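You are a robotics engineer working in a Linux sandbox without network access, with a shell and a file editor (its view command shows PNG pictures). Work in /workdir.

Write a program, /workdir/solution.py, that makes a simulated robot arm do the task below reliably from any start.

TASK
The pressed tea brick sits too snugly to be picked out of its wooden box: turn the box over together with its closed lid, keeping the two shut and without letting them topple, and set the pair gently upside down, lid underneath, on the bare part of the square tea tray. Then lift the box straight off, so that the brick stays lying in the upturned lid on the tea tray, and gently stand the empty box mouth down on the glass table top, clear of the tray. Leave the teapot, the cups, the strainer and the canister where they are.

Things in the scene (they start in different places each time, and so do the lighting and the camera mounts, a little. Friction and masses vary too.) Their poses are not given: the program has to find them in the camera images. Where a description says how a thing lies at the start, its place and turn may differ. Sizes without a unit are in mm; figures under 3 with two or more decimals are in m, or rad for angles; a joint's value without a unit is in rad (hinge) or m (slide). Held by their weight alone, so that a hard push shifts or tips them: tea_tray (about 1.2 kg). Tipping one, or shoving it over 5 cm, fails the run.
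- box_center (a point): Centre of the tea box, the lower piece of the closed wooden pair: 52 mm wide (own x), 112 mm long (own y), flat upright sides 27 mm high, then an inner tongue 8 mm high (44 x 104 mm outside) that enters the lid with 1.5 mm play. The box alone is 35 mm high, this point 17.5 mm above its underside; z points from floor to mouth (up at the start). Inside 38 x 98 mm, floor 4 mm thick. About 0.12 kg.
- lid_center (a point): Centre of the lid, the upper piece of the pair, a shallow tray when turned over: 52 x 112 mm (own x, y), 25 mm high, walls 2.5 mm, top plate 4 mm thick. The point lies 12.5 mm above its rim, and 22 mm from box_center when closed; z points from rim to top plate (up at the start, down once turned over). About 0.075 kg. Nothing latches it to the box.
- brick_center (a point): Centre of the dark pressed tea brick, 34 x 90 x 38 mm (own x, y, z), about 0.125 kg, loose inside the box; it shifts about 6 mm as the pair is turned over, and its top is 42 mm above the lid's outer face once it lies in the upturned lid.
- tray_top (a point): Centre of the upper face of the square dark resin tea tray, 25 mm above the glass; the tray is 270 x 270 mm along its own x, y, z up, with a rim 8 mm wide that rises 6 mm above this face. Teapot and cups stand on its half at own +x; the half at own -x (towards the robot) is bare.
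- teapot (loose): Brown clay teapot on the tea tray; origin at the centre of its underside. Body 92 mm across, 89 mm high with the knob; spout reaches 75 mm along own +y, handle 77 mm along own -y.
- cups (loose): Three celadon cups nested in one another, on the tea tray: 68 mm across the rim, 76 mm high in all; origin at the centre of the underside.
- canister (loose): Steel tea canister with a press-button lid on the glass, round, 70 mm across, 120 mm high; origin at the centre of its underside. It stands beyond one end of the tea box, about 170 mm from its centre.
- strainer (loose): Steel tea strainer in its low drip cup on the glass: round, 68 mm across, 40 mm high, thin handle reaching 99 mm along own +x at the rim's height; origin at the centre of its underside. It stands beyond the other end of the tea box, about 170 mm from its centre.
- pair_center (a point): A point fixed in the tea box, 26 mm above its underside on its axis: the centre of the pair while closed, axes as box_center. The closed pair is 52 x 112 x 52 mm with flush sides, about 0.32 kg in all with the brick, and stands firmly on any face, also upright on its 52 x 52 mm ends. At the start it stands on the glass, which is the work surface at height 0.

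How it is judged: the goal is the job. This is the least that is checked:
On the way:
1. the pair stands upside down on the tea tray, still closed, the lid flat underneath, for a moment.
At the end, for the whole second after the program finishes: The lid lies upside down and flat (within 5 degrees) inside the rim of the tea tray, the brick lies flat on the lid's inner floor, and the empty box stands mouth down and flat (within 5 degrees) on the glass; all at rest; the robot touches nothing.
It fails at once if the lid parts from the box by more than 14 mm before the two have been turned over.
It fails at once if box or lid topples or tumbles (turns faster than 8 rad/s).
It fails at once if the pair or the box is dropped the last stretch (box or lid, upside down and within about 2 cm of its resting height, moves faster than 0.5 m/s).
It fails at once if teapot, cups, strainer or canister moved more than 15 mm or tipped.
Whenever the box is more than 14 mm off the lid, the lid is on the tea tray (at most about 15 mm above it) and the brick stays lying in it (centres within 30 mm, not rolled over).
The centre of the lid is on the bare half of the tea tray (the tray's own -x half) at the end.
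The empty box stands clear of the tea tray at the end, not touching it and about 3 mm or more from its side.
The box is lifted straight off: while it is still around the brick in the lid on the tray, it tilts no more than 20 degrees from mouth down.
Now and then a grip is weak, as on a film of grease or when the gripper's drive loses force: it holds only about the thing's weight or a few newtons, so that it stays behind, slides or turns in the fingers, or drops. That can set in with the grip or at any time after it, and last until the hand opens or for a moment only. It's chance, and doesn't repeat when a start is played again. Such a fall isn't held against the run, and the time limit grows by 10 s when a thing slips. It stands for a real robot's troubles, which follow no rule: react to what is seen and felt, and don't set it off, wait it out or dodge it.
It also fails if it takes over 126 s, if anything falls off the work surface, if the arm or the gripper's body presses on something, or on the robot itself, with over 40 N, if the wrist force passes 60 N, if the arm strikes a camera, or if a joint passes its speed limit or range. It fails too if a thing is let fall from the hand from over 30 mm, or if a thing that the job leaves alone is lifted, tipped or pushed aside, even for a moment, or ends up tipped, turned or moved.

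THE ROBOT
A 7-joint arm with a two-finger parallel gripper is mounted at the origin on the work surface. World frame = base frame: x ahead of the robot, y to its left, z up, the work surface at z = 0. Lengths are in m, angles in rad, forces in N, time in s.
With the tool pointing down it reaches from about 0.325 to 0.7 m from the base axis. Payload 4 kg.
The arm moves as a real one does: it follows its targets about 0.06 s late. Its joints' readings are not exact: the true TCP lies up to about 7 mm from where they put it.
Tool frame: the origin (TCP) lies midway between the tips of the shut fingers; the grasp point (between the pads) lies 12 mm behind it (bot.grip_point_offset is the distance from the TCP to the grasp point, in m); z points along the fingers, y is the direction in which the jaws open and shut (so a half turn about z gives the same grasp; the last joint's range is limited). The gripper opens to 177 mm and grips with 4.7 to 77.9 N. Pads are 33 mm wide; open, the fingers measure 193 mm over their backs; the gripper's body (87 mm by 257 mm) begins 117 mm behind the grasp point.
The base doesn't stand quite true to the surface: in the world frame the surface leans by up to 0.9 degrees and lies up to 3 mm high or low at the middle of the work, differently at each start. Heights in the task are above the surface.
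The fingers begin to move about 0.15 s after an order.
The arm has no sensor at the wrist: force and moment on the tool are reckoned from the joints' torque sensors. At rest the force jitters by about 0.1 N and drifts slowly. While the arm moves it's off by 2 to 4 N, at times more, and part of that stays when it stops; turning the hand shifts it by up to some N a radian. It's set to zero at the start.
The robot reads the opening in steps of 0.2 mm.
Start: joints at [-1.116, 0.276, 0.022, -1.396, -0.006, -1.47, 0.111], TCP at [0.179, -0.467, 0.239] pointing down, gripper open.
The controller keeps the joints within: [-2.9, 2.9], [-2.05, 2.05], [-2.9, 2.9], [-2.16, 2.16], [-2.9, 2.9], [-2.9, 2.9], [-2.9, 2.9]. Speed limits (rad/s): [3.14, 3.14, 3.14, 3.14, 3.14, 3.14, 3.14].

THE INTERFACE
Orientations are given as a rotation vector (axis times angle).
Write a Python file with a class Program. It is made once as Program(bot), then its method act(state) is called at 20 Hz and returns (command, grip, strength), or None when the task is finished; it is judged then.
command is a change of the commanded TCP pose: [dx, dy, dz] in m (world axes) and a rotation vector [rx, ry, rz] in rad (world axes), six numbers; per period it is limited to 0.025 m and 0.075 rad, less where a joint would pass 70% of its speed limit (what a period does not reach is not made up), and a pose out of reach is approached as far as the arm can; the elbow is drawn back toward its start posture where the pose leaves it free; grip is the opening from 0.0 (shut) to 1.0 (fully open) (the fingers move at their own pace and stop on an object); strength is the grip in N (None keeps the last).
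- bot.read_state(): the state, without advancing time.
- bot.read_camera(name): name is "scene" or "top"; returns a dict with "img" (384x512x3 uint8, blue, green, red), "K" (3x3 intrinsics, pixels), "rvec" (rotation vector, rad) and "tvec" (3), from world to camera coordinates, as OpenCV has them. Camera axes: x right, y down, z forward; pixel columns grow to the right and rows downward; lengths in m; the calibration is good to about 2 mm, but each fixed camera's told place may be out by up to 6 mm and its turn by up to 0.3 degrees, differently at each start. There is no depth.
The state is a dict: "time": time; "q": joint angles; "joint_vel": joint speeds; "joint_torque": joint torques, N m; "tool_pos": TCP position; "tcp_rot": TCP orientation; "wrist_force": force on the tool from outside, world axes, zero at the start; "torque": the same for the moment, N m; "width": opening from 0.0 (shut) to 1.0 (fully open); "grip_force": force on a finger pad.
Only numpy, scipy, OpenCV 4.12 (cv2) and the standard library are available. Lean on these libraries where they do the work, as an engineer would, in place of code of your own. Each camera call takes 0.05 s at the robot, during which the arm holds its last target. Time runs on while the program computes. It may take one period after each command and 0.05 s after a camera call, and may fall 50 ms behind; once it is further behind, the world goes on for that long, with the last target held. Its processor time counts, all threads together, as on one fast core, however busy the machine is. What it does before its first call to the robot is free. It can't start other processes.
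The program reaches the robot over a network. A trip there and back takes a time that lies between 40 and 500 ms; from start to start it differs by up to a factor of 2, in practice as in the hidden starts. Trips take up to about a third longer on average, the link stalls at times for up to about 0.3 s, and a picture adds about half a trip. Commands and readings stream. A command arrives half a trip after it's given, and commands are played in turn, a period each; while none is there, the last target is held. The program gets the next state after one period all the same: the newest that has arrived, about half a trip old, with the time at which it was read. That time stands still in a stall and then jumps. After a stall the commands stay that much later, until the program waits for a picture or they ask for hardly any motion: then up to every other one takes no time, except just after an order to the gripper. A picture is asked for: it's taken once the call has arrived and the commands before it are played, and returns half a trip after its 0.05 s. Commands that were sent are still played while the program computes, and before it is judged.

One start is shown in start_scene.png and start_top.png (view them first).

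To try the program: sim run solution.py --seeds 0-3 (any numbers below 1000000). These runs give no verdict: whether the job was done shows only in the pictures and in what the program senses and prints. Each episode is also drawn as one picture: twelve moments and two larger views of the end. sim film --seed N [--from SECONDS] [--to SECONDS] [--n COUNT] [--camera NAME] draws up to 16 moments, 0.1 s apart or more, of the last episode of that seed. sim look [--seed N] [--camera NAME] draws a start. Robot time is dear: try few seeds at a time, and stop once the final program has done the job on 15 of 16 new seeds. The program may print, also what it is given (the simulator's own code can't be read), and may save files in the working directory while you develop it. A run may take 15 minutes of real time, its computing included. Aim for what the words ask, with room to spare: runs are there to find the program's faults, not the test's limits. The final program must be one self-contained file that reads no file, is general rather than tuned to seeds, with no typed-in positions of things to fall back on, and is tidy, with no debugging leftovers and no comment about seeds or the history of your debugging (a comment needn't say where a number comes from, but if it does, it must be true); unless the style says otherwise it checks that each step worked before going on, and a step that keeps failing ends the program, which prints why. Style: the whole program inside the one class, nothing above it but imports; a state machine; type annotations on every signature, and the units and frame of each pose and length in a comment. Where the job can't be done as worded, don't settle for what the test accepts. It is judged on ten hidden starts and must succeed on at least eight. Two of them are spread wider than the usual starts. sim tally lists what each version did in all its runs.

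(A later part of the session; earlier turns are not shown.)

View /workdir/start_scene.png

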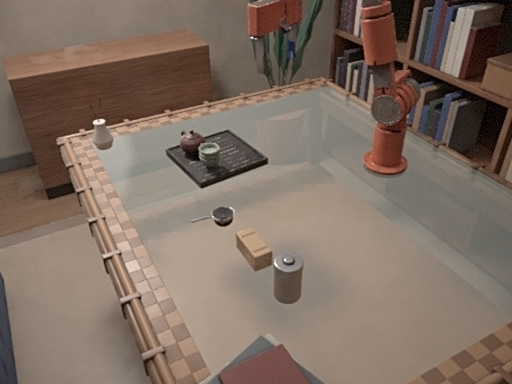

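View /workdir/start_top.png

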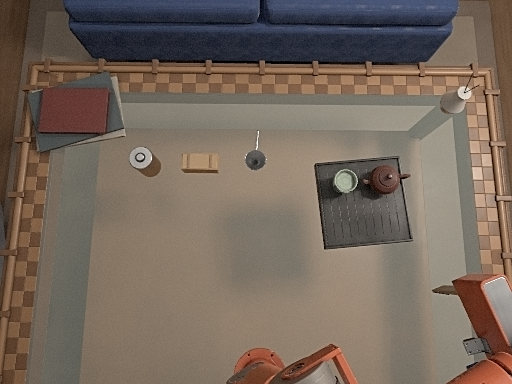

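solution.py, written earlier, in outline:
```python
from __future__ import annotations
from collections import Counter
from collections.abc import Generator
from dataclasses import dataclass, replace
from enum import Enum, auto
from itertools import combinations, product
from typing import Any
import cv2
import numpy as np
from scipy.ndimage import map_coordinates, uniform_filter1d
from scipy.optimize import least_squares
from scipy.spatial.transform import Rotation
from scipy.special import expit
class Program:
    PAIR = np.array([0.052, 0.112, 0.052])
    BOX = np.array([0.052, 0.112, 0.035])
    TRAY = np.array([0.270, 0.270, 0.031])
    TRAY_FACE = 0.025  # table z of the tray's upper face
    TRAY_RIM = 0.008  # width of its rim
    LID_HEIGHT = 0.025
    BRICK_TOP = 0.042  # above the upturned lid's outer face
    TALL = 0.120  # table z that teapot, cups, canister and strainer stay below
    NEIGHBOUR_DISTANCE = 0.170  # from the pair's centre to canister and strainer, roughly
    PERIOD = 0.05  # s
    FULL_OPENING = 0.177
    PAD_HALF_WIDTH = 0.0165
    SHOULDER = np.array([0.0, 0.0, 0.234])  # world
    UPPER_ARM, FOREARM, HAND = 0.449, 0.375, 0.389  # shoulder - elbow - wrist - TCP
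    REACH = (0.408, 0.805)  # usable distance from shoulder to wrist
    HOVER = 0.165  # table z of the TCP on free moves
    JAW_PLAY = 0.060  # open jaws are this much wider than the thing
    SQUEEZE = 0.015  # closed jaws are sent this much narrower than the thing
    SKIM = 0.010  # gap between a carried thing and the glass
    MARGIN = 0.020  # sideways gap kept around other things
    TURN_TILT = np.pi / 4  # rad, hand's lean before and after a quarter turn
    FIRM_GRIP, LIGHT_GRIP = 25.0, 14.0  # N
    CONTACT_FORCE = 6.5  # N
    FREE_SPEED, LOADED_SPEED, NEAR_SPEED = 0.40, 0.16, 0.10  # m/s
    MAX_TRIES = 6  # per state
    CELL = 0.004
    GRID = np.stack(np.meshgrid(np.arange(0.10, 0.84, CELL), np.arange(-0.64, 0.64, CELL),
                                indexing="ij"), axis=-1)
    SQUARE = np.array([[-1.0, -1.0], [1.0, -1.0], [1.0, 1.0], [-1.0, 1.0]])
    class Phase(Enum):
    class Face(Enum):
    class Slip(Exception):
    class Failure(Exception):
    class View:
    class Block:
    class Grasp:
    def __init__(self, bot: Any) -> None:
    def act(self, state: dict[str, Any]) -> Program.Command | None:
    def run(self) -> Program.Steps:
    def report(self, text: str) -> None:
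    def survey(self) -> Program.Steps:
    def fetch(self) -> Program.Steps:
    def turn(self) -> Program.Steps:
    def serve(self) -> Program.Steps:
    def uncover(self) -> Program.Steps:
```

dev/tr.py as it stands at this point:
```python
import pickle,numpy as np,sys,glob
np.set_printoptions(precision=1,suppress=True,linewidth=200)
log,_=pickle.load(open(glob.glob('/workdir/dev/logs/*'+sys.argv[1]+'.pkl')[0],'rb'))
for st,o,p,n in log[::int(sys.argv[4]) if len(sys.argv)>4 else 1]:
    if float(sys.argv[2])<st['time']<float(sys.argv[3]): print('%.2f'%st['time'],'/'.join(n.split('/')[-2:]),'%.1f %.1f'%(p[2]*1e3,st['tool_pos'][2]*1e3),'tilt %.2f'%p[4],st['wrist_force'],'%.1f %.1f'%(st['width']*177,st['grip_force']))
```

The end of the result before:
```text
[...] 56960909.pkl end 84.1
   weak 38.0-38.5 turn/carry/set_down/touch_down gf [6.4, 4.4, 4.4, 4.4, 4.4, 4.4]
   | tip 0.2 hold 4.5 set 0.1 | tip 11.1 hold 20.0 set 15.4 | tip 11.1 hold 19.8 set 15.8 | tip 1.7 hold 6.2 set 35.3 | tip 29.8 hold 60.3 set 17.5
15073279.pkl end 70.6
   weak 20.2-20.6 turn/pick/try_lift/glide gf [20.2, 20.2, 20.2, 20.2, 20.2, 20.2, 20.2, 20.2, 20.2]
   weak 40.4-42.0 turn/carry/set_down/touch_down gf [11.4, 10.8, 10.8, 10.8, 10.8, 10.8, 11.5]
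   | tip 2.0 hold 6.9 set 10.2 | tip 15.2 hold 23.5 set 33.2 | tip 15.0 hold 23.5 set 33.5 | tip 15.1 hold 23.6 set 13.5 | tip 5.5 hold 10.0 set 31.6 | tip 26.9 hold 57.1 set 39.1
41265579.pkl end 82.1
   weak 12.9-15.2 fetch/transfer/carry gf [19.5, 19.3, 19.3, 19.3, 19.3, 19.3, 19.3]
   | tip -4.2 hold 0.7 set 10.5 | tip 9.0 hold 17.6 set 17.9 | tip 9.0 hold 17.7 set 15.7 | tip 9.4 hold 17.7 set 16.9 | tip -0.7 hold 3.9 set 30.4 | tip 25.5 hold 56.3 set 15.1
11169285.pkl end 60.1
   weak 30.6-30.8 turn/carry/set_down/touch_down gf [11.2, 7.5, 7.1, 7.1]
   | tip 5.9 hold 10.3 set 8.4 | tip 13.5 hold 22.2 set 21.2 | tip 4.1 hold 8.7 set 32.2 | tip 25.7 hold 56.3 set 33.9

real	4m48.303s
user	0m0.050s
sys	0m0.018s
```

```bash
cd /workdir && cat > dev/tops.py <<'EOF'
import pickle,sys,glob,numpy as np,cv2
sys.path.insert(0,'/workdir')
from solution import Program
class Bot:
    def read_camera(s,n): return s.d
b=Bot();P=Program(b);rows=[]
cam=sys.argv[1]
for key in sys.argv[2:]:
    log,imgs=pickle.load(open(glob.glob('dev/logs/*'+key+'.pkl')[0],'rb')); r=[]
    for k,i in enumerate(imgs):
        if i[1]!=cam or k==0: continue
        b.d=i[2]; v=P.take_view(''); nxt=imgs[k+1][4] if k+1<len(imgs) and cam=='top' else i[4]
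        c=tuple(P.pixels(v,np.r_[nxt[:2]-i[5],.04])); im=cv2.resize(cv2.getRectSubPix(b.d['img'],(56,56),c),(224,224),interpolation=cv2.INTER_CUBIC)
        cv2.putText(im,'%.1f'%i[0],(2,14),0,.5,(0,255,255)); r.append(im)
    rows.append(np.hstack((r+[np.zeros((224,224,3),np.uint8)]*8)[:8]))
cv2.imwrite('dev/a.png',np.vstack(rows))
EOF
python3 dev/tops.py scene 15073279 41265579 48920884; mv dev/a.png dev/b.png; python3 dev/tops.py top 15073279 11169285 48920884 12845724 56960909 41265579; python3 dev/tr.py 15073279 19.3 22.3 2; echo;  python3 dev/tr.py 15073279 27.5 30.5 2; echo; python3 dev/tr.py 15073279 39 43 2
```

View /workdir/dev/a.png

View /workdir/dev/b.png

```text
19.37 close_jaws/move_jaws 23.5 23.1 tilt 0.79 [3.  0.6 1.2] 151.6 0.0
19.47 close_jaws/move_jaws 23.5 23.5 tilt 0.79 [3.5 1.3 1.8] 141.5 0.0
19.57 pick/close_jaws 23.5 23.9 tilt 0.79 [3.5 0.5 1.8] 131.6 0.0
19.65 pick/close_jaws 23.5 24.0 tilt 0.79 [ 2.5 -0.3  1.5] 123.6 0.0
19.77 pick/close_jaws 23.5 24.1 tilt 0.79 [ 5.2 -0.1  1.6] 111.6 8.4
20.23 try_lift/glide 25.5 23.9 tilt 0.79 [1.6 0.8 3.8] 111.6 20.2
20.34 try_lift/glide 29.5 23.8 tilt 0.79 [1.3 0.3 2.9] 111.6 20.2
20.43 try_lift/glide 32.9 23.8 tilt 0.79 [1.2 0.1 2.5] 111.6 20.2
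20.53 try_lift/hold 33.5 24.7 tilt 0.79 [ 1.   1.1 -0.7] 111.6 20.2
20.64 pick/try_lift 33.5 28.6 tilt 0.79 [ 3.   0.2 -1.2] 111.6 20.2
21.12 touch_down/glide 27.9 33.6 tilt 0.79 [2.1 1.6 0.5] 111.6 20.2
21.22 touch_down/glide 24.5 33.7 tilt 0.79 [2.5 1.4 0.1] 111.6 20.2
21.32 set_down/touch_down 24.5 33.7 tilt 0.79 [ 2.2  1.  -0.9] 111.6 14.0
21.42 set_down/glide 26.1 30.8 tilt 0.79 [-0.6  1.4  7. ] 111.6 14.0
21.52 set_down/glide 30.7 28.4 tilt 0.79 [-1.2  1.1  8.7] 111.6 14.0
21.61 release/move_jaws 31.3 28.4 tilt 0.79 [-0.9  1.8  7.5] 111.6 14.0
21.72 release/move_jaws 31.3 28.4 tilt 0.79 [-1.1  2.8  6.7] 111.6 14.0
21.82 release/move_jaws 31.3 29.3 tilt 0.79 [-0.5  1.1 -3.1] 111.6 14.0
21.92 release/move_jaws 31.3 30.3 tilt 0.79 [ 1.8  0.8 -2.1] 111.6 14.0
22.02 release/move_jaws 31.3 30.6 tilt 0.79 [ 3.1  1.1 -2.9] 111.6 14.0
22.10 release/hold 31.3 31.3 tilt 0.79 [ 3.  -0.1  0.7] 114.2 0.0
22.22 release/hold 31.3 31.8 tilt 0.79 [ 2.1  0.5 -0.9] 129.1 0.0

27.57 close_jaws/move_jaws 23.5 23.4 tilt 0.79 [ 0.4 -0.4 -1. ] 151.6 0.0
27.65 close_jaws/move_jaws 23.5 23.5 tilt 0.79 [-0.4 -1.4 -1.5] 143.6 0.0
27.77 pick/close_jaws 23.5 23.6 tilt 0.79 [-0.2  0.1 -1. ] 131.6 0.0
27.87 pick/close_jaws 23.5 23.7 tilt 0.79 [-0.2 -0.8 -0.9] 121.5 0.0
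27.96 pick/close_jaws 23.5 23.7 tilt 0.79 [ 1.6 -0.3 -2. ] 112.5 0.7
28.43 try_lift/glide 25.5 23.7 tilt 0.79 [ 0.7 -0.1 -0.6] 111.6 25.0
28.52 try_lift/glide 29.5 23.7 tilt 0.79 [ 0.7 -0.3 -0.6] 111.6 25.0
28.62 try_lift/glide 32.9 23.7 tilt 0.79 [ 1.1  0.2 -1.1] 111.6 25.0
28.73 try_lift/glide 33.5 25.7 tilt 0.79 [ 1.9 -0.1 -2.3] 111.6 25.0
28.82 try_lift/hold 33.5 29.7 tilt 0.79 [ 0.5  1.1 -2.4] 111.6 25.0
29.27 touch_down/glide 30.9 33.9 tilt 0.79 [ 2.3  0.5 -0.8] 111.6 25.0
29.35 touch_down/glide 24.9 33.9 tilt 0.79 [ 2.4  0.5 -0.7] 111.6 25.0
29.46 set_down/touch_down 24.5 33.9 tilt 0.79 [ 2.5  0.4 -0.9] 111.6 25.0
29.57 set_down/touch_down 24.5 33.5 tilt 0.79 [1.8 0.1 3.5] 111.6 14.0
29.67 set_down/glide 28.7 29.2 tilt 0.79 [0.8 0.7 7.1] 111.6 14.0
29.77 set_down/glide 32.3 27.9 tilt 0.79 [ 0.9 -0.4  7.8] 111.6 14.0
29.86 release/move_jaws 32.3 27.9 tilt 0.79 [ 0.7 -0.5  8. ] 111.6 14.0
29.97 release/move_jaws 32.3 28.0 tilt 0.79 [ 2.4  3.7 -2.8] 111.6 14.0
30.04 release/move_jaws 32.3 29.8 tilt 0.79 [ 2.1  0.4 -1.9] 111.6 14.0
30.17 release/move_jaws 32.3 31.1 tilt 0.79 [ 1.4  1.2 -4. ] 111.6 14.0
30.27 release/move_jaws 32.3 31.5 tilt 0.79 [ 2.1  1.4 -4.1] 111.6 14.0
30.37 release/hold 32.3 32.4 tilt 0.79 [ 1.5  1.2 -0.3] 119.9 0.0
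30.46 release/hold 32.3 32.5 tilt 0.79 [1.1 0.8 0.4] 132.7 0.0

39.02 turn/carry 38.2 43.8 tilt -0.52 [ 2.6 -1.3 -2.9] 111.6 25.0
39.12 turn/carry 36.8 41.8 tilt -0.61 [ 1.7 -1.3 -1.3] 111.6 25.0
39.22 turn/carry 35.4 40.1 tilt -0.69 [ 1.5 -0.7 -2.6] 111.6 25.0
39.32 turn/carry 34.3 38.6 tilt -0.75 [ 2.  -1.4 -2.6] 111.6 25.0
39.42 turn/carry 33.7 36.6 tilt -0.78 [ 0.6 -0.5 -3. ] 111.6 25.0
39.52 set_down/settle 33.6 34.4 tilt -0.79 [ 1.1 -1.5 -2.1] 111.6 25.0
39.62 set_down/settle 33.6 32.7 tilt -0.79 [ 1.2  0.3 -2.9] 111.6 25.0
39.71 set_down/settle 33.6 32.0 tilt -0.79 [ 1.   1.5 -1.5] 111.6 25.0
39.83 set_down/settle 33.6 32.7 tilt -0.79 [ 1.1  0.9 -2.1] 111.6 25.0
39.92 set_down/settle 33.6 33.6 tilt -0.79 [ 1.5 -0.8 -4.1] 111.6 25.0
40.02 touch_down/glide 28.9 33.9 tilt -0.79 [ 2.1 -2.  -3.6] 111.6 25.0
40.12 set_down/touch_down 26.6 34.1 tilt -0.79 [ 0.7 -1.7 -2.7] 111.6 25.0
40.23 set_down/touch_down 26.5 34.2 tilt -0.79 [ 1.6 -2.2 -1.4] 111.8 14.0
40.33 set_down/touch_down 26.5 30.9 tilt -0.79 [ 1.4 -2.4 -3.7] 111.8 14.0
40.42 set_down/touch_down 25.3 27.7 tilt -0.79 [-0.7  0.9  2.8] 111.8 11.4
40.52 set_down/touch_down 24.1 27.8 tilt -0.79 [-1.4  0.6  1.4] 111.8 10.8
40.62 set_down/touch_down 23.5 27.7 tilt -0.79 [-1.3 -0.2  1.4] 111.8 10.8
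40.71 set_down/touch_down 22.6 26.8 tilt -0.79 [ 1.3 -1.3  2.3] 111.8 10.8
40.82 set_down/touch_down 21.4 25.1 tilt -0.79 [ 1.7 -0.9  2.2] 111.8 10.8
40.92 set_down/touch_down 20.2 24.1 tilt -0.79 [ 2.8 -2.3  3.3] 111.8 10.8
41.02 set_down/touch_down 19.2 23.4 tilt -0.79 [ 2.6 -1.4  3.6] 111.8 10.8
41.11 set_down/touch_down 18.0 22.1 tilt -0.79 [ 1.8 -0.7  3.5] 111.8 10.8
41.23 set_down/touch_down 16.8 20.7 tilt -0.79 [ 1.5 -0.3  2.7] 111.8 10.8
41.31 set_down/touch_down 15.6 19.7 tilt -0.79 [ 2.2 -1.   1.3] 111.8 10.8
41.42 set_down/touch_down 14.4 18.3 tilt -0.79 [ 2.4 -1.2  0.9] 111.8 10.8
41.52 set_down/touch_down 13.2 17.1 tilt -0.79 [ 3.3 -1.4  1.6] 111.8 10.8
41.62 set_down/touch_down 12.0 15.9 tilt -0.79 [ 2.1 -2.2  1.3] 111.8 10.8
41.73 set_down/touch_down 10.8 14.7 tilt -0.79 [ 0.7 -1.4  1.1] 111.8 10.8
41.82 set_down/touch_down 9.6 13.7 tilt -0.79 [ 1.7 -2.7  1.5] 111.8 11.3
41.90 set_down/glide 10.8 13.4 tilt -0.79 [ 2.5 -1.6  5.2] 111.8 11.5
42.02 set_down/glide 13.9 13.1 tilt -0.79 [ 3.7 -1.5  9.7] 111.8 11.1
42.12 release/move_jaws 13.9 13.0 tilt -0.79 [ 1.1 -0.3 12.7] 111.8 11.4
42.23 release/move_jaws 13.9 13.0 tilt -0.79 [ 1.6 -0.9 10.7] 111.8 10.7
42.32 release/move_jaws 13.9 13.1 tilt -0.79 [ 0.9 -1.2  7.8] 111.8 10.2
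42.42 release/move_jaws 13.9 13.1 tilt -0.79 [ 2.3 -0.9  8. ] 111.8 10.8
42.51 release/move_jaws 13.9 13.1 tilt -0.79 [ 2.5 -0.8  8.1] 111.8 17.3
42.62 release/hold 13.9 13.4 tilt -0.79 [ 4.8 -3.4  4.4] 119.9 1.8
42.73 release/hold 13.9 13.5 tilt -0.79 [ 4.5 -3.7  4.7] 134.0 1.9
42.80 travel/glide 22.4 13.5 tilt -0.79 [ 3.9 -2.9  3.8] 145.0 1.8
42.92 travel/glide 42.4 13.6 tilt -0.79 [ 3.8 -2.3  2.7] 162.5 1.6
```

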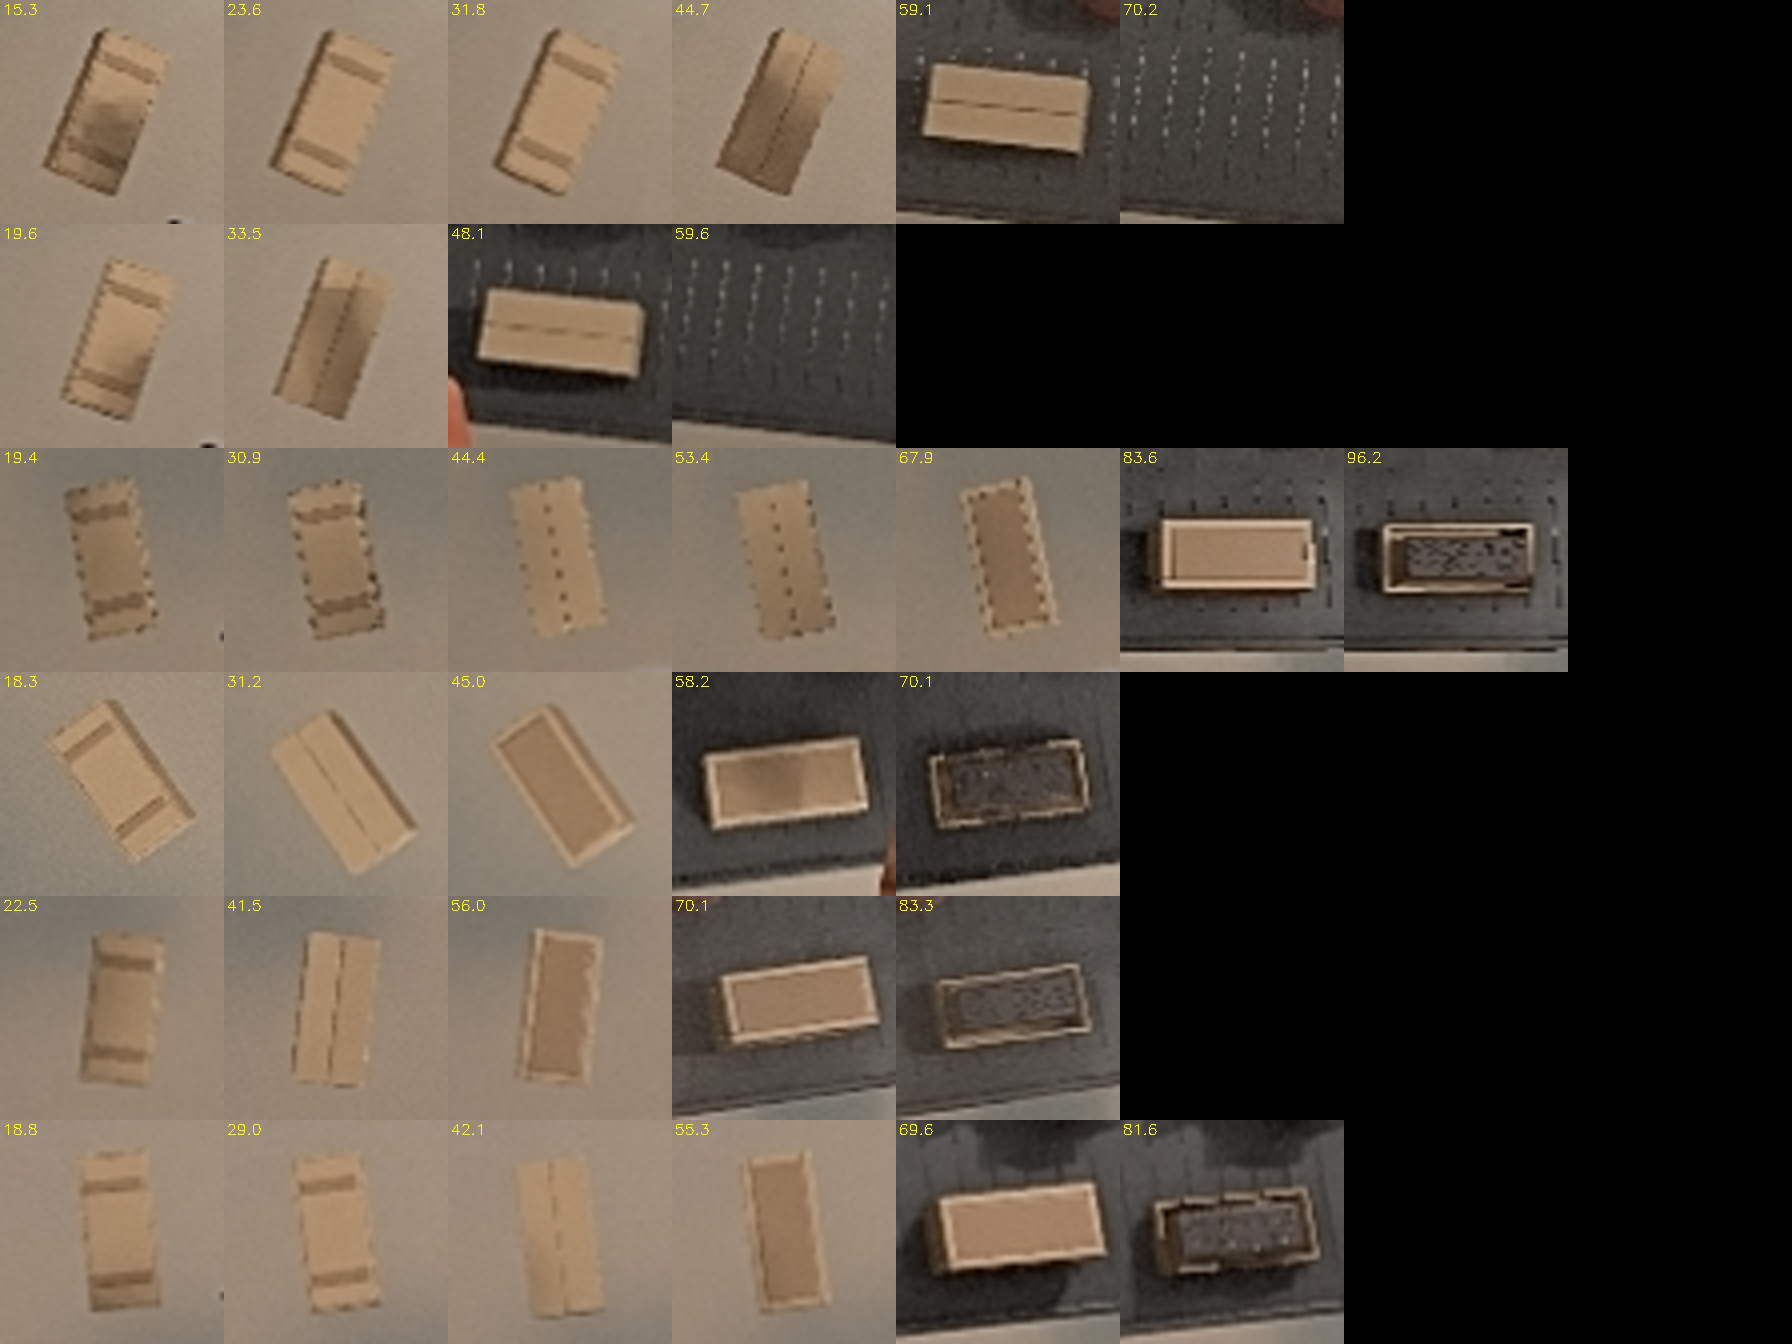

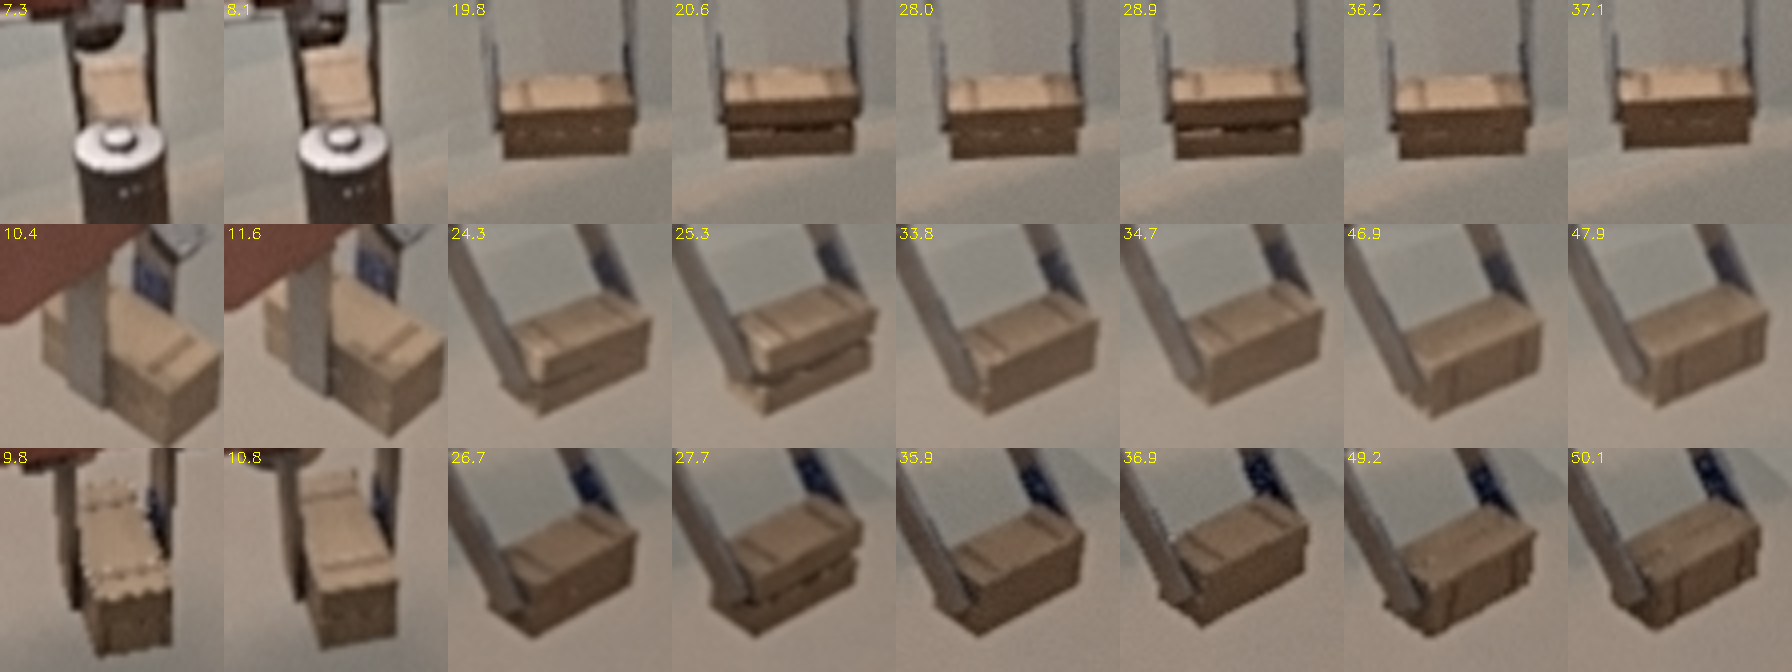

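```bash
cd /workdir && python3 dev/tr.py 44822555 31.1 32.8 2; echo; python3 dev/tr.py 12845724 39.7 42.6 3; echo; python3 dev/tr.py 56960909 37.3 38.9 2; echo; python3 dev/tr.py 11169285 30.0 31.2 2; echo;  python3 dev/tr.py 41265579 12.5 17 5; echo; python3 dev/tr.py 41265579 23.9 27.5 2; echo; python3 dev/tr.py 48920884 26.2 29.3 2
```

```text
31.15 set_down/touch_down 18.5 25.9 tilt -0.79 [ 2.5 -0.9 -5.3] 111.6 25.0
31.23 set_down/touch_down 18.4 26.1 tilt -0.79 [ 1.7  0.  -4. ] 111.6 25.0
31.35 set_down/touch_down 18.3 26.2 tilt -0.79 [ 0.6  0.  -3.9] 111.6 25.0
31.41 set_down/touch_down 18.3 26.2 tilt -0.79 [ 0.6 -0.7 -3.2] 111.6 25.0
31.55 set_down/touch_down 18.2 24.5 tilt -0.79 [ 2.4 -1.2 -2.9] 111.6 14.0
31.66 set_down/touch_down 17.3 19.1 tilt -0.79 [ 1.2  0.1 -4.6] 111.6 14.0
31.76 set_down/touch_down 16.1 19.3 tilt -0.79 [-0.5 -0.7  0.7] 111.8 3.1
31.86 set_down/touch_down 15.8 19.3 tilt -0.79 [ 0.8 -1.1  0.5] 111.8 2.9
31.96 set_down/touch_down 15.5 19.1 tilt -0.79 [ 1.2 -1.8  1.4] 111.8 2.9
32.05 set_down/touch_down 15.3 18.8 tilt -0.79 [ 1.2 -1.6 -0.1] 111.8 2.9
32.16 set_down/touch_down 15.0 18.5 tilt -0.79 [ 1.  -1.8  0.4] 111.8 2.9
32.21 set_down/touch_down 14.6 18.2 tilt -0.79 [ 2.  -0.8  1. ] 111.8 2.9
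32.33 set_down/glide 16.7 16.6 tilt -0.79 [ 3.1 -1.3  0.5] 111.8 2.9
32.46 release/move_jaws 17.7 15.9 tilt -0.79 [ 2.5 -2.4  1.2] 111.8 2.9
32.56 release/move_jaws 17.7 15.6 tilt -0.79 [ 2.9 -2.2  1. ] 111.8 2.9
32.64 release/move_jaws 17.7 15.4 tilt -0.79 [ 2.5 -2.1  1.4] 111.8 2.9
32.76 release/move_jaws 17.7 15.1 tilt -0.79 [ 3.4 -1.5  0.5] 111.8 2.9

39.72 touch_down/glide 23.1 30.2 tilt -0.79 [-1.9 -0.3 -1.3] 111.6 25.0
39.88 set_down/touch_down 23.0 30.4 tilt -0.79 [-0.2 -0.  -2.5] 111.6 25.0
39.90 set_down/touch_down 23.0 30.5 tilt -0.79 [ 0.4  0.2 -2.9] 111.6 25.0
40.17 set_down/touch_down 22.3 24.2 tilt -0.79 [ 0.1 -1.1  0.2] 111.6 11.1
40.32 set_down/touch_down 20.5 24.2 tilt -0.79 [-1.7 -0.3  2.7] 111.8 8.9
40.48 set_down/touch_down 19.9 23.7 tilt -0.79 [ 0.2 -1.4  2.5] 111.8 8.9
40.62 set_down/touch_down 18.8 22.6 tilt -0.79 [2.1 0.4 2.2] 111.8 8.9
40.77 set_down/touch_down 17.0 20.6 tilt -0.79 [-0.1 -1.3  3.1] 111.8 8.9
40.92 set_down/touch_down 16.0 19.9 tilt -0.79 [ 1.3 -0.9  2.1] 111.8 8.9
41.05 set_down/touch_down 15.2 19.1 tilt -0.79 [ 1.6 -0.   2. ] 111.8 8.9
41.23 set_down/touch_down 13.4 16.9 tilt -0.79 [-2.2  1.   2.1] 111.8 8.9
41.38 set_down/touch_down 12.1 16.0 tilt -0.79 [-1.6 -0.1  2.2] 111.8 8.9
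41.51 set_down/touch_down 11.4 15.3 tilt -0.79 [-1.3 -0.5  3.5] 111.8 8.9
41.67 set_down/touch_down 9.7 13.3 tilt -0.79 [-0.6 -0.2  0.4] 111.8 8.9
41.83 set_down/touch_down 8.2 12.1 tilt -0.79 [-0.   0.6  1.5] 111.8 8.9
41.96 set_down/touch_down 7.6 11.5 tilt -0.79 [-0.7 -0.3  2.2] 111.8 8.9
42.12 set_down/glide 7.8 10.0 tilt -0.79 [-0.4 -0.4  6.5] 111.8 9.6
42.27 release/move_jaws 10.5 9.7 tilt -0.79 [ 0.1  0.2 10.2] 111.8 9.2
42.42 release/move_jaws 10.5 9.7 tilt -0.79 [0.3 0.3 9.4] 111.8 9.0
42.58 release/move_jaws 10.5 9.7 tilt -0.79 [ 1.2 -0.7 10.1] 111.8 8.7

37.36 set_down/touch_down 18.5 22.5 tilt 0.79 [-0.4 -2.2 -0.1] 111.8 14.0
37.46 set_down/touch_down 17.3 21.2 tilt 0.79 [ 0.7 -3.3  0.7] 111.8 14.0
37.57 set_down/touch_down 16.1 19.9 tilt 0.79 [ 0.4 -2.6 -1. ] 111.8 14.0
37.63 set_down/touch_down 15.5 19.5 tilt 0.79 [-0.1 -2.5 -0.6] 111.8 14.0
37.76 set_down/touch_down 15.3 19.3 tilt 0.79 [-0.6 -2.1  0.1] 111.8 14.0
37.86 set_down/touch_down 15.2 19.2 tilt 0.79 [-0.8 -2.1  0.1] 111.8 14.0
37.92 set_down/touch_down 15.1 19.1 tilt 0.79 [-1.1 -1.8 -0.8] 111.8 14.0
38.05 set_down/touch_down 14.8 18.8 tilt 0.79 [ 1.1 -1.4  3.6] 111.8 4.7
38.17 set_down/touch_down 13.6 17.3 tilt 0.79 [-1.6  0.2  2.7] 111.8 4.4
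38.24 set_down/touch_down 12.4 16.3 tilt 0.79 [-0.1 -0.7  3.4] 111.8 4.4
38.35 set_down/touch_down 11.8 15.8 tilt 0.79 [-0.7 -0.9  3.6] 111.8 4.4
38.47 set_down/touch_down 11.6 15.6 tilt 0.79 [-0.6 -1.1  3.1] 111.8 4.4
38.55 set_down/touch_down 11.4 15.4 tilt 0.79 [-0.7 -1.3  3.2] 111.8 4.4
38.67 set_down/glide 12.9 15.4 tilt 0.79 [-0.3 -0.8  4.8] 111.8 14.0
38.76 set_down/glide 15.9 15.3 tilt 0.79 [-0.9 -0.1 10. ] 111.8 14.0
38.87 release/move_jaws 15.9 15.3 tilt 0.79 [-1.6 -0.2 11.6] 111.8 14.0

30.04 set_down/touch_down 22.5 25.2 tilt -0.79 [-3.5 -1.  -3.5] 111.8 14.0
30.12 set_down/touch_down 21.6 25.1 tilt -0.79 [-3.5 -0.8 -3.2] 111.8 14.0
30.23 set_down/touch_down 21.1 24.6 tilt -0.79 [-2.7 -0.9 -3.7] 111.8 14.0
30.33 set_down/touch_down 19.9 23.3 tilt -0.79 [-1.9 -0.3 -3.9] 111.8 14.0
30.43 set_down/touch_down 18.7 22.1 tilt -0.79 [-2.3 -0.6 -3.4] 111.8 14.0
30.54 set_down/touch_down 17.9 21.4 tilt -0.79 [-0.6  0.1 -2.5] 111.8 14.0
30.64 set_down/touch_down 17.7 21.2 tilt -0.79 [-0.9 -0.8  0.8] 111.8 11.2
30.74 set_down/glide 20.2 20.3 tilt -0.79 [-1.1 -0.9  2.8] 111.8 7.1
30.85 release/move_jaws 21.4 18.7 tilt -0.79 [-2.3  0.3  2.5] 111.8 7.1
30.94 release/move_jaws 21.4 18.1 tilt -0.79 [-0.9  0.4  3. ] 111.8 7.1
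31.03 release/move_jaws 21.4 18.0 tilt -0.79 [ 0.1 -0.5  2. ] 111.8 7.1
31.14 release/move_jaws 21.4 18.4 tilt -0.79 [-0.4 -0.6 -0.8] 111.8 7.1

12.62 transfer/carry 10.7 11.5 tilt 0.00 [ 1.5 -0.2 -1.3] 51.8 24.9
12.86 transfer/carry 10.7 11.6 tilt 0.00 [-1.9  0.5 -2.5] 51.8 24.4
13.12 transfer/carry 10.7 12.6 tilt 0.00 [-2.2  0.3 -1.5] 51.8 19.3
13.38 transfer/carry 10.7 12.9 tilt 0.00 [-0.7  0.8 -2. ] 51.8 19.3
13.60 transfer/carry 10.7 13.2 tilt 0.00 [ 0.1  0.8 -0.9] 51.8 19.3
13.88 transfer/carry 10.7 13.6 tilt 0.00 [-0.2 -0.5  0.1] 51.8 19.3
14.14 transfer/carry 10.7 13.9 tilt 0.00 [0.9 1.3 1.2] 51.8 19.3
14.38 transfer/carry 10.7 14.0 tilt 0.00 [ 2.7 -0.2  1.3] 51.8 19.3
14.62 set_down/settle 10.7 13.9 tilt 0.00 [ 0.4 -3.   0.7] 51.8 19.3
14.86 set_down/settle 10.7 13.9 tilt 0.00 [ 0.4 -0.9  2.2] 51.8 19.3
15.12 set_down/settle 10.7 13.2 tilt 0.00 [ 1.6 -0.   2.4] 51.8 19.3
15.36 touch_down/glide 9.1 10.8 tilt 0.00 [ 1.6 -0.4  2. ] 51.8 19.3
15.62 set_down/touch_down 7.5 10.5 tilt 0.00 [-0.6 -1.6  3.5] 51.8 14.3
15.89 release/move_jaws 10.9 10.2 tilt 0.00 [-4.1 -1.9 24.9] 51.8 14.0
16.13 release/move_jaws 10.9 10.0 tilt 0.00 [-1.6 -2.4  9. ] 51.8 14.0
16.39 release/hold 10.9 10.3 tilt 0.00 [ 2.  -0.2 -3.4] 51.8 14.0
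16.62 travel/glide 19.5 11.1 tilt 0.00 [-0.4  0.   0.5] 77.7 0.0
16.87 travel/glide 90.9 11.0 tilt 0.00 [-0.9  0.4  0.5] 110.0 0.0

23.91 pick/close_jaws 17.6 16.6 tilt 0.79 [-1.4 -0.7  0.5] 149.4 0.0
23.98 pick/close_jaws 17.6 16.9 tilt 0.79 [-1.9 -0.2  1.9] 141.5 0.0
24.09 pick/close_jaws 17.6 17.3 tilt 0.79 [-1.1 -0.1  1.3] 130.9 0.8
24.19 pick/close_jaws 17.6 17.6 tilt 0.79 [-2.3 -1.4  0.7] 120.8 0.2
24.30 try_lift/glide 18.3 17.7 tilt 0.79 [-1.5  0.6 -0.4] 112.0 25.0
24.92 try_lift/glide 21.6 17.9 tilt 0.79 [-1.5  1.5  2.7] 112.0 24.9
25.02 try_lift/glide 25.6 17.9 tilt 0.79 [-2.   1.2  3.3] 112.0 24.9
25.12 try_lift/glide 27.6 17.9 tilt 0.79 [-2.7  1.5  1.5] 112.0 24.9
25.23 try_lift/hold 27.6 18.8 tilt 0.79 [-1.7  0.7  1.1] 112.0 25.0
25.76 touch_down/glide 24.9 27.5 tilt 0.79 [-0.1  1.4 -1.4] 112.0 25.0
25.86 touch_down/glide 18.9 27.5 tilt 0.79 [ 0.1  1.6 -0.7] 112.0 25.0
25.95 set_down/touch_down 18.6 27.6 tilt 0.79 [ 0.1  1.4 -0.1] 112.0 25.0
26.06 set_down/touch_down 18.5 27.6 tilt 0.79 [-0.2  1.8  0.2] 112.2 14.0
26.16 set_down/touch_down 18.4 24.9 tilt 0.79 [-1.8  0.1  1.6] 112.2 14.0
26.26 set_down/touch_down 17.8 20.5 tilt 0.79 [-1.  -0.7  0.4] 112.2 14.0
26.36 set_down/touch_down 16.6 19.8 tilt 0.79 [-0.6  0.4  0. ] 112.2 14.0
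26.46 set_down/touch_down 15.4 19.3 tilt 0.79 [ 0.1 -1.   0.9] 112.2 14.0
26.57 set_down/touch_down 14.8 18.8 tilt 0.79 [0.  0.1 2. ] 112.2 14.0
26.66 set_down/touch_down 13.9 17.9 tilt 0.79 [-1.2 -0.8  2.8] 112.2 14.0
26.75 set_down/glide 16.7 17.5 tilt 0.79 [ 0.2 -1.2 10.8] 112.2 13.9
26.86 release/move_jaws 18.2 17.5 tilt 0.79 [ 0.2 -0.7 10.9] 112.2 13.9
26.93 release/move_jaws 18.2 17.4 tilt 0.79 [ 0.3 -2.  10.1] 112.2 13.9
27.06 release/move_jaws 18.2 17.2 tilt 0.79 [-0.3 -1.7  8.5] 112.2 13.9
27.16 release/move_jaws 18.2 17.2 tilt 0.79 [-1.2  0.9  5.4] 112.2 13.9
27.27 release/move_jaws 18.2 17.3 tilt 0.79 [-1.7 -0.6  5.7] 112.2 13.9
27.36 release/hold 18.2 17.3 tilt 0.79 [-1.4 -0.9  5.4] 112.2 12.3
27.45 release/hold 18.2 16.6 tilt 0.79 [-0.5  1.1  0.5] 120.1 0.0

26.24 close_jaws/move_jaws 18.8 18.0 tilt -0.79 [ 1.2  0.6 -2.7] 158.4 0.0
26.35 pick/close_jaws 18.8 18.4 tilt -0.79 [ 1.3 -0.4 -3.6] 147.4 0.0
26.43 pick/close_jaws 18.8 18.5 tilt -0.79 [ 0.9 -0.3 -3.8] 140.3 0.0
26.53 pick/close_jaws 18.8 18.7 tilt -0.79 [ 0.7 -0.1 -3.1] 129.4 0.0
26.64 pick/close_jaws 18.8 18.9 tilt -0.79 [ 0.6  0.2 -3. ] 118.6 0.0
26.73 try_lift/glide 19.4 18.9 tilt -0.79 [ 1.   0.3 -2.8] 111.8 25.0
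27.34 try_lift/glide 22.8 19.1 tilt -0.79 [-0.3  0.6 -3.1] 111.6 25.0
27.43 try_lift/glide 26.8 19.1 tilt -0.79 [ 0.   0.6 -2.4] 111.6 25.0
27.52 try_lift/glide 28.8 19.1 tilt -0.79 [ 0.   1.  -2.5] 111.6 25.0
27.64 try_lift/hold 28.8 19.7 tilt -0.79 [ 0.5  2.3 -5.2] 111.6 25.0
28.14 touch_down/glide 26.1 28.7 tilt -0.79 [-0.7  0.3 -2.3] 111.6 25.0
28.28 touch_down/glide 20.1 28.8 tilt -0.79 [-1.3  0.7 -2.6] 111.6 25.0
28.37 set_down/touch_down 19.7 28.8 tilt -0.79 [-1.6  0.2 -2.6] 111.6 25.0
28.48 set_down/touch_down 19.7 28.8 tilt -0.79 [-0.7 -0.3 -3. ] 111.6 14.0
28.57 set_down/touch_down 19.6 26.2 tilt -0.79 [-0.4  1.9  1.9] 111.6 14.0
28.68 set_down/glide 22.5 23.1 tilt -0.79 [ 0.3 -0.7  5.2] 111.6 14.0
28.77 release/move_jaws 23.9 23.1 tilt -0.79 [-0.7 -1.9  4.5] 111.6 14.0
28.88 release/move_jaws 23.9 23.2 tilt -0.79 [-1.  -1.5  4.1] 111.6 14.0
28.96 release/move_jaws 23.9 23.2 tilt -0.79 [-1.1 -1.6  4. ] 111.6 14.0
29.07 release/move_jaws 23.9 23.2 tilt -0.79 [-0.3  0.6 -1.4] 111.6 14.0
29.17 release/move_jaws 23.9 23.2 tilt -0.79 [ 1.8  0.8 -5.2] 111.6 14.0
29.26 release/hold 23.9 23.2 tilt -0.79 [ 2.2  1.8 -5.3] 111.6 14.0
```

```bash
cd /workdir && cat > dev/exp2_tail.py <<'EOF'


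_B=Program
class Program(_B):
    def turn(s):
        g=s.turning_grasp(s.block); x,y,z,yaw,tilt=g.pose; glass,doubt=s.glass_near(g.pose[:2]); s.span=g.span; s.opening=g.span+.06
        yield from s.travel(np.array([x,y,glass+.09,yaw,tilt])); yield from s.settle(); s.free_force=s.state['wrist_force'][2]
        t=yield from s.touch_down(glass+s.tip_drop(tilt),doubt); print('touch',t)
        res=[]
        for F,clear in ((25,.009),(25,.003),(45,.009),(45,.003),(70,.009),(70,.003),(25,.009),(45,.009)):
            for skew in (0,.015,-.015):
                if s.state['time']>119: break
                p=np.array([x,y,t+clear,yaw+skew,tilt]); yield from s.glide([p],.05); s.strength=F
                yield from s.move_jaws(s.span-.008,.1); yield from s.hold(.35)
                a=s.take_view('scene'); yield s.command(s.pose); g0=s.gap()
                yield from s.glide([s.at_height(p[2]+.007)],.04); yield from s.hold(.15); b=s.take_view('scene'); yield s.command(s.pose)
                import io,contextlib; o=io.StringIO()
                with contextlib.redirect_stdout(o): s.stayed_behind(a,b)
                print(F,clear,skew,'gap %.1f %.1f gf %.1f'%(g0*1e3,s.gap()*1e3,s.state['grip_force']),o.getvalue().split('[')[-1].split(']')[0])
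                yield from s.glide([s.at_height(p[2]+.0005)],.04); yield from s.hold(.1); yield from s.move_jaws(s.span+.012,.15); yield from s.hold(.15)
        yield from s.glide([s.at_height(.15)],.2)
        raise s.Failure('end of experiment')
EOF
cat solution.py dev/exp2_tail.py > dev/exp2.py; sim run dev/exp2.py --seeds 21-22 | cut -c1-120
```

```text
seed 21: ran (86.25 s, 0.27 s of it while the program computed)
  peaks (forces smoothed over 0.04 s; joint_speed as a share of its limit): {'wrist_N': 17.99, 'joint_speed': 0.46}
  printed:
       darkness [ 0.213 -0.025] 0.77
       0.3 s  pair at [ 0.599 -0.222 -0.339], tray at [ 0.544  0.148 -0.122], turning spot [ 0.393 -0.175  1.152]
       rises 0 0 2.4004409011817813
       darkness [0.191 0.011] 0.83
      15.8 s  pair lid up at [ 0.394 -0.175  1.145]
    touch 0.014441689762635998
    25 0.009 0 gap 111.6 111.6 gf 25.0 1.25 1.5  1.5  1.75
    25 0.009 0.015 gap 111.8 111.8 gf 24.9 1.5  1.5  1.75 1.75
    25 0.009 -0.015 gap 111.8 111.8 gf 24.9 1.25 1.6  1.75 2.  
    25 0.003 0 gap 111.6 111.6 gf 25.0 1.25 1.5  1.5  1.75
    25 0.003 0.015 gap 111.6 111.6 gf 17.0 0.   0.   0.   0.25
    25 0.003 -0.015 gap 112.0 112.0 gf 24.9 1.5  1.6  1.75 1.9 
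    45 0.009 0 gap 111.6 111.6 gf 45.0 1.5   1.75  1.875 2.   
    45 0.009 0.015 gap 111.6 111.6 gf 45.0 1.25 1.5  1.5  1.75
    45 0.009 -0.015 gap 111.8 111.8 gf 44.8 1.5  1.5  1.75 2.  
    45 0.003 0 gap 111.6 111.6 gf 45.0 1.35 1.5  1.5  1.75
    45 0.003 0.015 gap 111.6 111.6 gf 45.0 1.25 1.5  1.5  1.75
    45 0.003 -0.015 gap 112.0 112.0 gf 44.9 1.35 1.5  1.75 2.  
    70 0.009 0 gap 111.4 111.4 gf 69.9 1.75 1.75 2.   2.  
    70 0.009 0.015 gap 111.4 111.4 gf 70.0 1.25  1.5   1.625 1.75 
    70 0.009 -0.015 gap 111.8 111.8 gf 1.6 0. 0. 0. 0.
    70 0.003 0 gap 111.6 111.6 gf 70.0 1.35 1.5  1.75 1.75
    70 0.003 0.015 gap 111.8 111.8 gf 69.9 1.25 1.5  1.5  1.75
    70 0.003 -0.015 gap 111.4 111.4 gf 70.0 1.5   1.75  1.875 2.   
    25 0.009 0 gap 111.6 111.6 gf 25.0 1.75 1.75 2.   2.  
    25 0.009 0.015 gap 111.8 111.8 gf 25.0 1.25   1.2625 1.5    1.75  
    25 0.009 -0.015 gap 111.8 111.8 gf 25.0 1.5  1.75 1.75 2.  
    45 0.009 0 gap 111.6 111.6 gf 45.0 1.25 1.5  1.5  1.75
    45 0.009 0.015 gap 111.6 111.6 gf 45.0 1.25 1.5  1.5  1.75
    45 0.009 -0.015 gap 111.6 111.6 gf 45.0 1.575 1.75  1.75  2.   
      84.7 s  stopped in TURN: end of experiment
seed 22: ran (95.52 s, 0.42 s of it while the program computed)
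  peaks (forces smoothed over 0.04 s; joint_speed as a share of its limit): {'wrist_N': 24.36, 'joint_speed': 0.34}
  printed:
       darkness [ 0.202 -0.024] 0.82
       0.3 s  pair at [0.647 0.298 0.33 ], tray at [ 0.536 -0.36   0.105], turning spot [0.428 0.045 1.676]
       rises 37 [2.75 2.75 3.   3.55] 2.6940196914341072
       darkness [ 0.257 -0.062] 0.85
      19.9 s  pair lid up at [ 0.414  0.044 -1.479]
    touch 0.008656611437915062
    25 0.009 0 gap 111.6 111.6 gf 25.0 1.25 1.25 1.25 1.5 
    25 0.009 0.015 gap 111.8 111.8 gf 25.0 1.5  1.5  1.5  1.75
    25 0.009 -0.015 gap 111.8 111.8 gf 25.0 1.5  1.5  1.75 1.75
    25 0.003 0 gap 111.6 111.6 gf 25.0 1.25 1.5  1.5  1.75
    25 0.003 0.015 gap 111.8 111.8 gf 25.0 1.25  1.375 1.5   1.75 
    25 0.003 -0.015 gap 111.8 111.8 gf 24.9 1.5  1.75 1.75 2.  
    45 0.009 0 gap 111.6 111.6 gf 45.0 1.5  1.75 1.75 2.  
    45 0.009 0.015 gap 111.6 111.6 gf 44.9 1.25  1.25  1.5   1.525
    45 0.009 -0.015 gap 111.8 111.8 gf 44.8 1.25 1.5  1.5  1.75
    45 0.003 0 gap 111.6 111.6 gf 45.0 1.25 1.5  1.75 1.75
    45 0.003 0.015 gap 111.6 111.6 gf 45.0 1.25 1.5  1.5  1.75
    45 0.003 -0.015 gap 111.8 111.8 gf 44.9 1.5  1.5  1.75 1.75
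    70 0.009 0 gap 111.4 111.4 gf 70.0 1.5  1.75 1.75 2.  
    70 0.009 0.015 gap 111.4 111.4 gf 69.9 1.25 1.5  1.5  1.75
    70 0.009 -0.015 gap 111.6 111.6 gf 69.7 1.25  1.5   1.75  1.775
    70 0.003 0 gap 111.4 111.4 gf 70.0 1.25 1.5  1.5  1.75
    70 0.003 0.015 gap 111.4 111.4 gf 70.0 1.25   1.2875 1.5    1.525 
    70 0.003 -0.015 gap 111.8 111.8 gf 69.9 1.25 1.5  1.5  1.75
    25 0.009 0 gap 111.6 111.6 gf 25.0 1.5  1.75 1.75 2.  
    25 0.009 0.015 gap 111.6 111.6 gf 25.0 1.   1.25 1.5  1.75
    25 0.009 -0.015 gap 112.2 112.2 gf 25.0 1.5  1.5  1.75 1.75
    45 0.009 0 gap 111.6 111.6 gf 45.0 1.25 1.5  1.5  1.75
    45 0.009 0.015 gap 111.6 111.6 gf 45.0 1.25 1.25 1.5  1.75
    45 0.009 -0.015 gap 112.0 112.0 gf 45.0 1.5   1.5   1.75  1.775
      94.0 s  stopped in TURN: end of experiment
seed 21 drawn, picture: /workdir/pics/film_46_21.png
seed 22 drawn, picture: /workdir/pics/film_46_22.png
2 run
```

```bash
cd /workdir && python3 - <<'EOF'
s=open('dev/exp2_tail.py').read()
s=s.replace("for F,clear in ((25,.009),(25,.003),(45,.009),(45,.003),(70,.009),(70,.003),(25,.009),(45,.009)):","for F,clear in ((25,.009),(25,.009),(40,.009),(25,.009),(40,.009),(25,.009),(40,.009),(25,.009)):")
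s=s.replace("for skew in (0,.015,-.015):","for skew in (0,.010,-.004):")
s=s.replace("p=np.array([x,y,t+clear,yaw+skew,tilt])","p=np.array([x-skew*np.sin(yaw),y+skew*np.cos(yaw),t+clear,yaw,tilt])")
s=s.replace("s.span-.008,.1","s.span-.015,.1").replace("p[2]+.007","p[2]+.010").replace("s.span+.012,.15","s.span+.05,.2")
open('dev/exp2_tail.py','w').write(s)
EOF
cat solution.py dev/exp2_tail.py > dev/exp2.py; sim run dev/exp2.py --seeds 19,22 | cut -c1-120
```

```text
seed 19: ran (122.91 s, 0.32 s of it while the program computed)
  peaks (forces smoothed over 0.04 s; joint_speed as a share of its limit): {'wrist_N': 19.86, 'joint_speed': 0.72}
  printed:
       darkness [ 0.219 -0.042] 0.74
       0.4 s  pair at [ 0.668  0.216 -0.223], tray at [ 0.552 -0.304  0.   ], turning spot [0.381 0.081 1.78 ]
       rises 28 [2.175 2.5   2.5   2.75 ] 2.6506446156693073
       darkness [ 0.244 -0.034] 0.83
      21.2 s  pair lid up at [ 0.382  0.081 -1.37 ]
    touch 0.009759051479083423
    25 0.009 0 gap 111.6 111.6 gf 25.0 1.725 1.75  1.75  2.   
    25 0.009 0.01 gap 111.8 111.8 gf 25.0 2.25 2.5  2.5  2.75
    25 0.009 -0.004 gap 111.8 111.6 gf 25.0 1.2  1.75 1.75 2.  
    25 0.009 0 gap 111.8 111.8 gf 25.0 2.5  2.75 2.75 3.  
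    25 0.009 0.01 gap 111.8 111.8 gf 25.0 2.25 2.5  2.75 2.75
    25 0.009 -0.004 gap 111.8 111.8 gf 25.0 2.25 2.5  2.5  2.75
    40 0.009 0 gap 111.6 111.6 gf 40.0 2.5  2.75 2.75 3.  
    40 0.009 0.01 gap 111.6 111.6 gf 39.9 2.5  2.5  2.75 3.  
    40 0.009 -0.004 gap 111.6 111.6 gf 40.0 2.25 2.5  2.5  2.75
    25 0.009 0 gap 111.6 111.6 gf 25.0 2.75 2.75 2.75 3.  
    25 0.009 0.01 gap 111.8 111.8 gf 25.0 2.5   2.5   2.5   2.775
    25 0.009 -0.004 gap 111.8 111.8 gf 25.0 2.5  2.5  2.75 3.  
    40 0.009 0 gap 111.6 111.6 gf 40.0 2.7  2.75 2.75 3.  
    40 0.009 0.01 gap 111.6 111.6 gf 40.0 2.5  2.75 2.75 3.  
    40 0.009 -0.004 gap 111.6 111.6 gf 40.0 2.5  2.5  2.75 3.  
    25 0.009 0 gap 111.6 111.6 gf 25.0 2.5  2.75 2.75 3.  
    25 0.009 0.01 gap 111.8 111.8 gf 25.0 2.5  2.5  2.75 3.  
    25 0.009 -0.004 gap 111.8 111.8 gf 25.0 2.45 2.5  2.5  2.8 
    40 0.009 0 gap 111.6 111.6 gf 40.0 2.75 2.75 2.75 3.  
    40 0.009 0.01 gap 111.6 111.6 gf 40.0 2.5    2.5375 2.75   3.    
    40 0.009 -0.004 gap 111.6 111.6 gf 40.0 2.5  2.5  2.75 3.  
    25 0.009 0 gap 111.8 111.8 gf 25.0 2.725 2.75  3.    3.   
    25 0.009 0.01 gap 111.6 111.6 gf 25.0 2.5  2.5  2.75 3.  
    25 0.009 -0.004 gap 111.8 111.8 gf 25.0 2.5  2.5  2.75 3.  
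     121.3 s  stopped in TURN: end of experiment
seed 22: ran (118.55 s, 0.38 s of it while the program computed)
  peaks (forces smoothed over 0.04 s; joint_speed as a share of its limit): {'wrist_N': 23.63, 'joint_speed': 0.34}
  printed:
       darkness [ 0.202 -0.024] 0.82
       0.3 s  pair at [0.647 0.298 0.33 ], tray at [ 0.536 -0.36   0.105], turning spot [0.428 0.045 1.676]
       rises 35 [2.5  2.75 3.   3.25] 2.6940196914341072
       darkness [ 0.257 -0.052] 0.84
      19.9 s  pair lid up at [ 0.414  0.044 -1.449]
    touch 0.008658057479586524
    25 0.009 0 gap 111.6 111.6 gf 25.0 2.     2.0375 2.25   2.5   
    25 0.009 0.01 gap 111.6 111.6 gf 25.0 2.25 2.5  2.5  2.75
    25 0.009 -0.004 gap 111.6 111.6 gf 25.0 2.25 2.25 2.5  2.5 
    25 0.009 0 gap 111.6 111.6 gf 25.0 2.   2.25 2.25 2.5 
    25 0.009 0.01 gap 111.6 111.6 gf 25.0 2.25   2.2875 2.5    2.5   
    25 0.009 -0.004 gap 111.6 111.6 gf 25.0 2.   2.25 2.25 2.5 
    40 0.009 0 gap 111.6 111.6 gf 40.0 2.   2.25 2.25 2.5 
    40 0.009 0.01 gap 111.6 111.6 gf 40.0 2.   2.25 2.25 2.5 
    40 0.009 -0.004 gap 111.6 111.6 gf 40.0 2.2  2.25 2.25 2.5 
    25 0.009 0 gap 111.6 111.6 gf 25.0 2.   2.25 2.25 2.5 
    25 0.009 0.01 gap 111.6 111.6 gf 25.0 2.25 2.5  2.5  2.5 
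    25 0.009 -0.004 gap 111.6 111.6 gf 25.0 2.   2.25 2.25 2.5 
    40 0.009 0 gap 111.6 111.6 gf 40.0 2.   2.25 2.25 2.5 
    40 0.009 0.01 gap 111.6 111.6 gf 40.0 2.25 2.25 2.25 2.55
    40 0.009 -0.004 gap 111.6 111.6 gf 40.0 2.   2.25 2.25 2.3 
    25 0.009 0 gap 111.6 111.6 gf 25.0 2.   2.25 2.25 2.5 
    25 0.009 0.01 gap 111.6 111.6 gf 25.0 2.25 2.25 2.5  2.75
    25 0.009 -0.004 gap 111.6 111.6 gf 25.0 2.25 2.25 2.5  2.8 
    40 0.009 0 gap 111.6 111.6 gf 40.0 2.   2.25 2.25 2.5 
    40 0.009 0.01 gap 111.6 111.6 gf 40.0 2.2  2.25 2.25 2.5 
    40 0.009 -0.004 gap 111.6 111.6 gf 40.0 2.2  2.25 2.25 2.55
    25 0.009 0 gap 111.6 111.6 gf 25.0 2.   2.25 2.25 2.5 
    25 0.009 0.01 gap 111.6 111.6 gf 25.0 2.25   2.2875 2.5    2.75  
    25 0.009 -0.004 gap 111.6 111.6 gf 25.0 2.2  2.25 2.25 2.5 
     117.0 s  stopped in TURN: end of experiment
seed 19 drawn, picture: /workdir/pics/film_48_19.png
seed 22 drawn, picture: /workdir/pics/film_48_22.png
2 run
```

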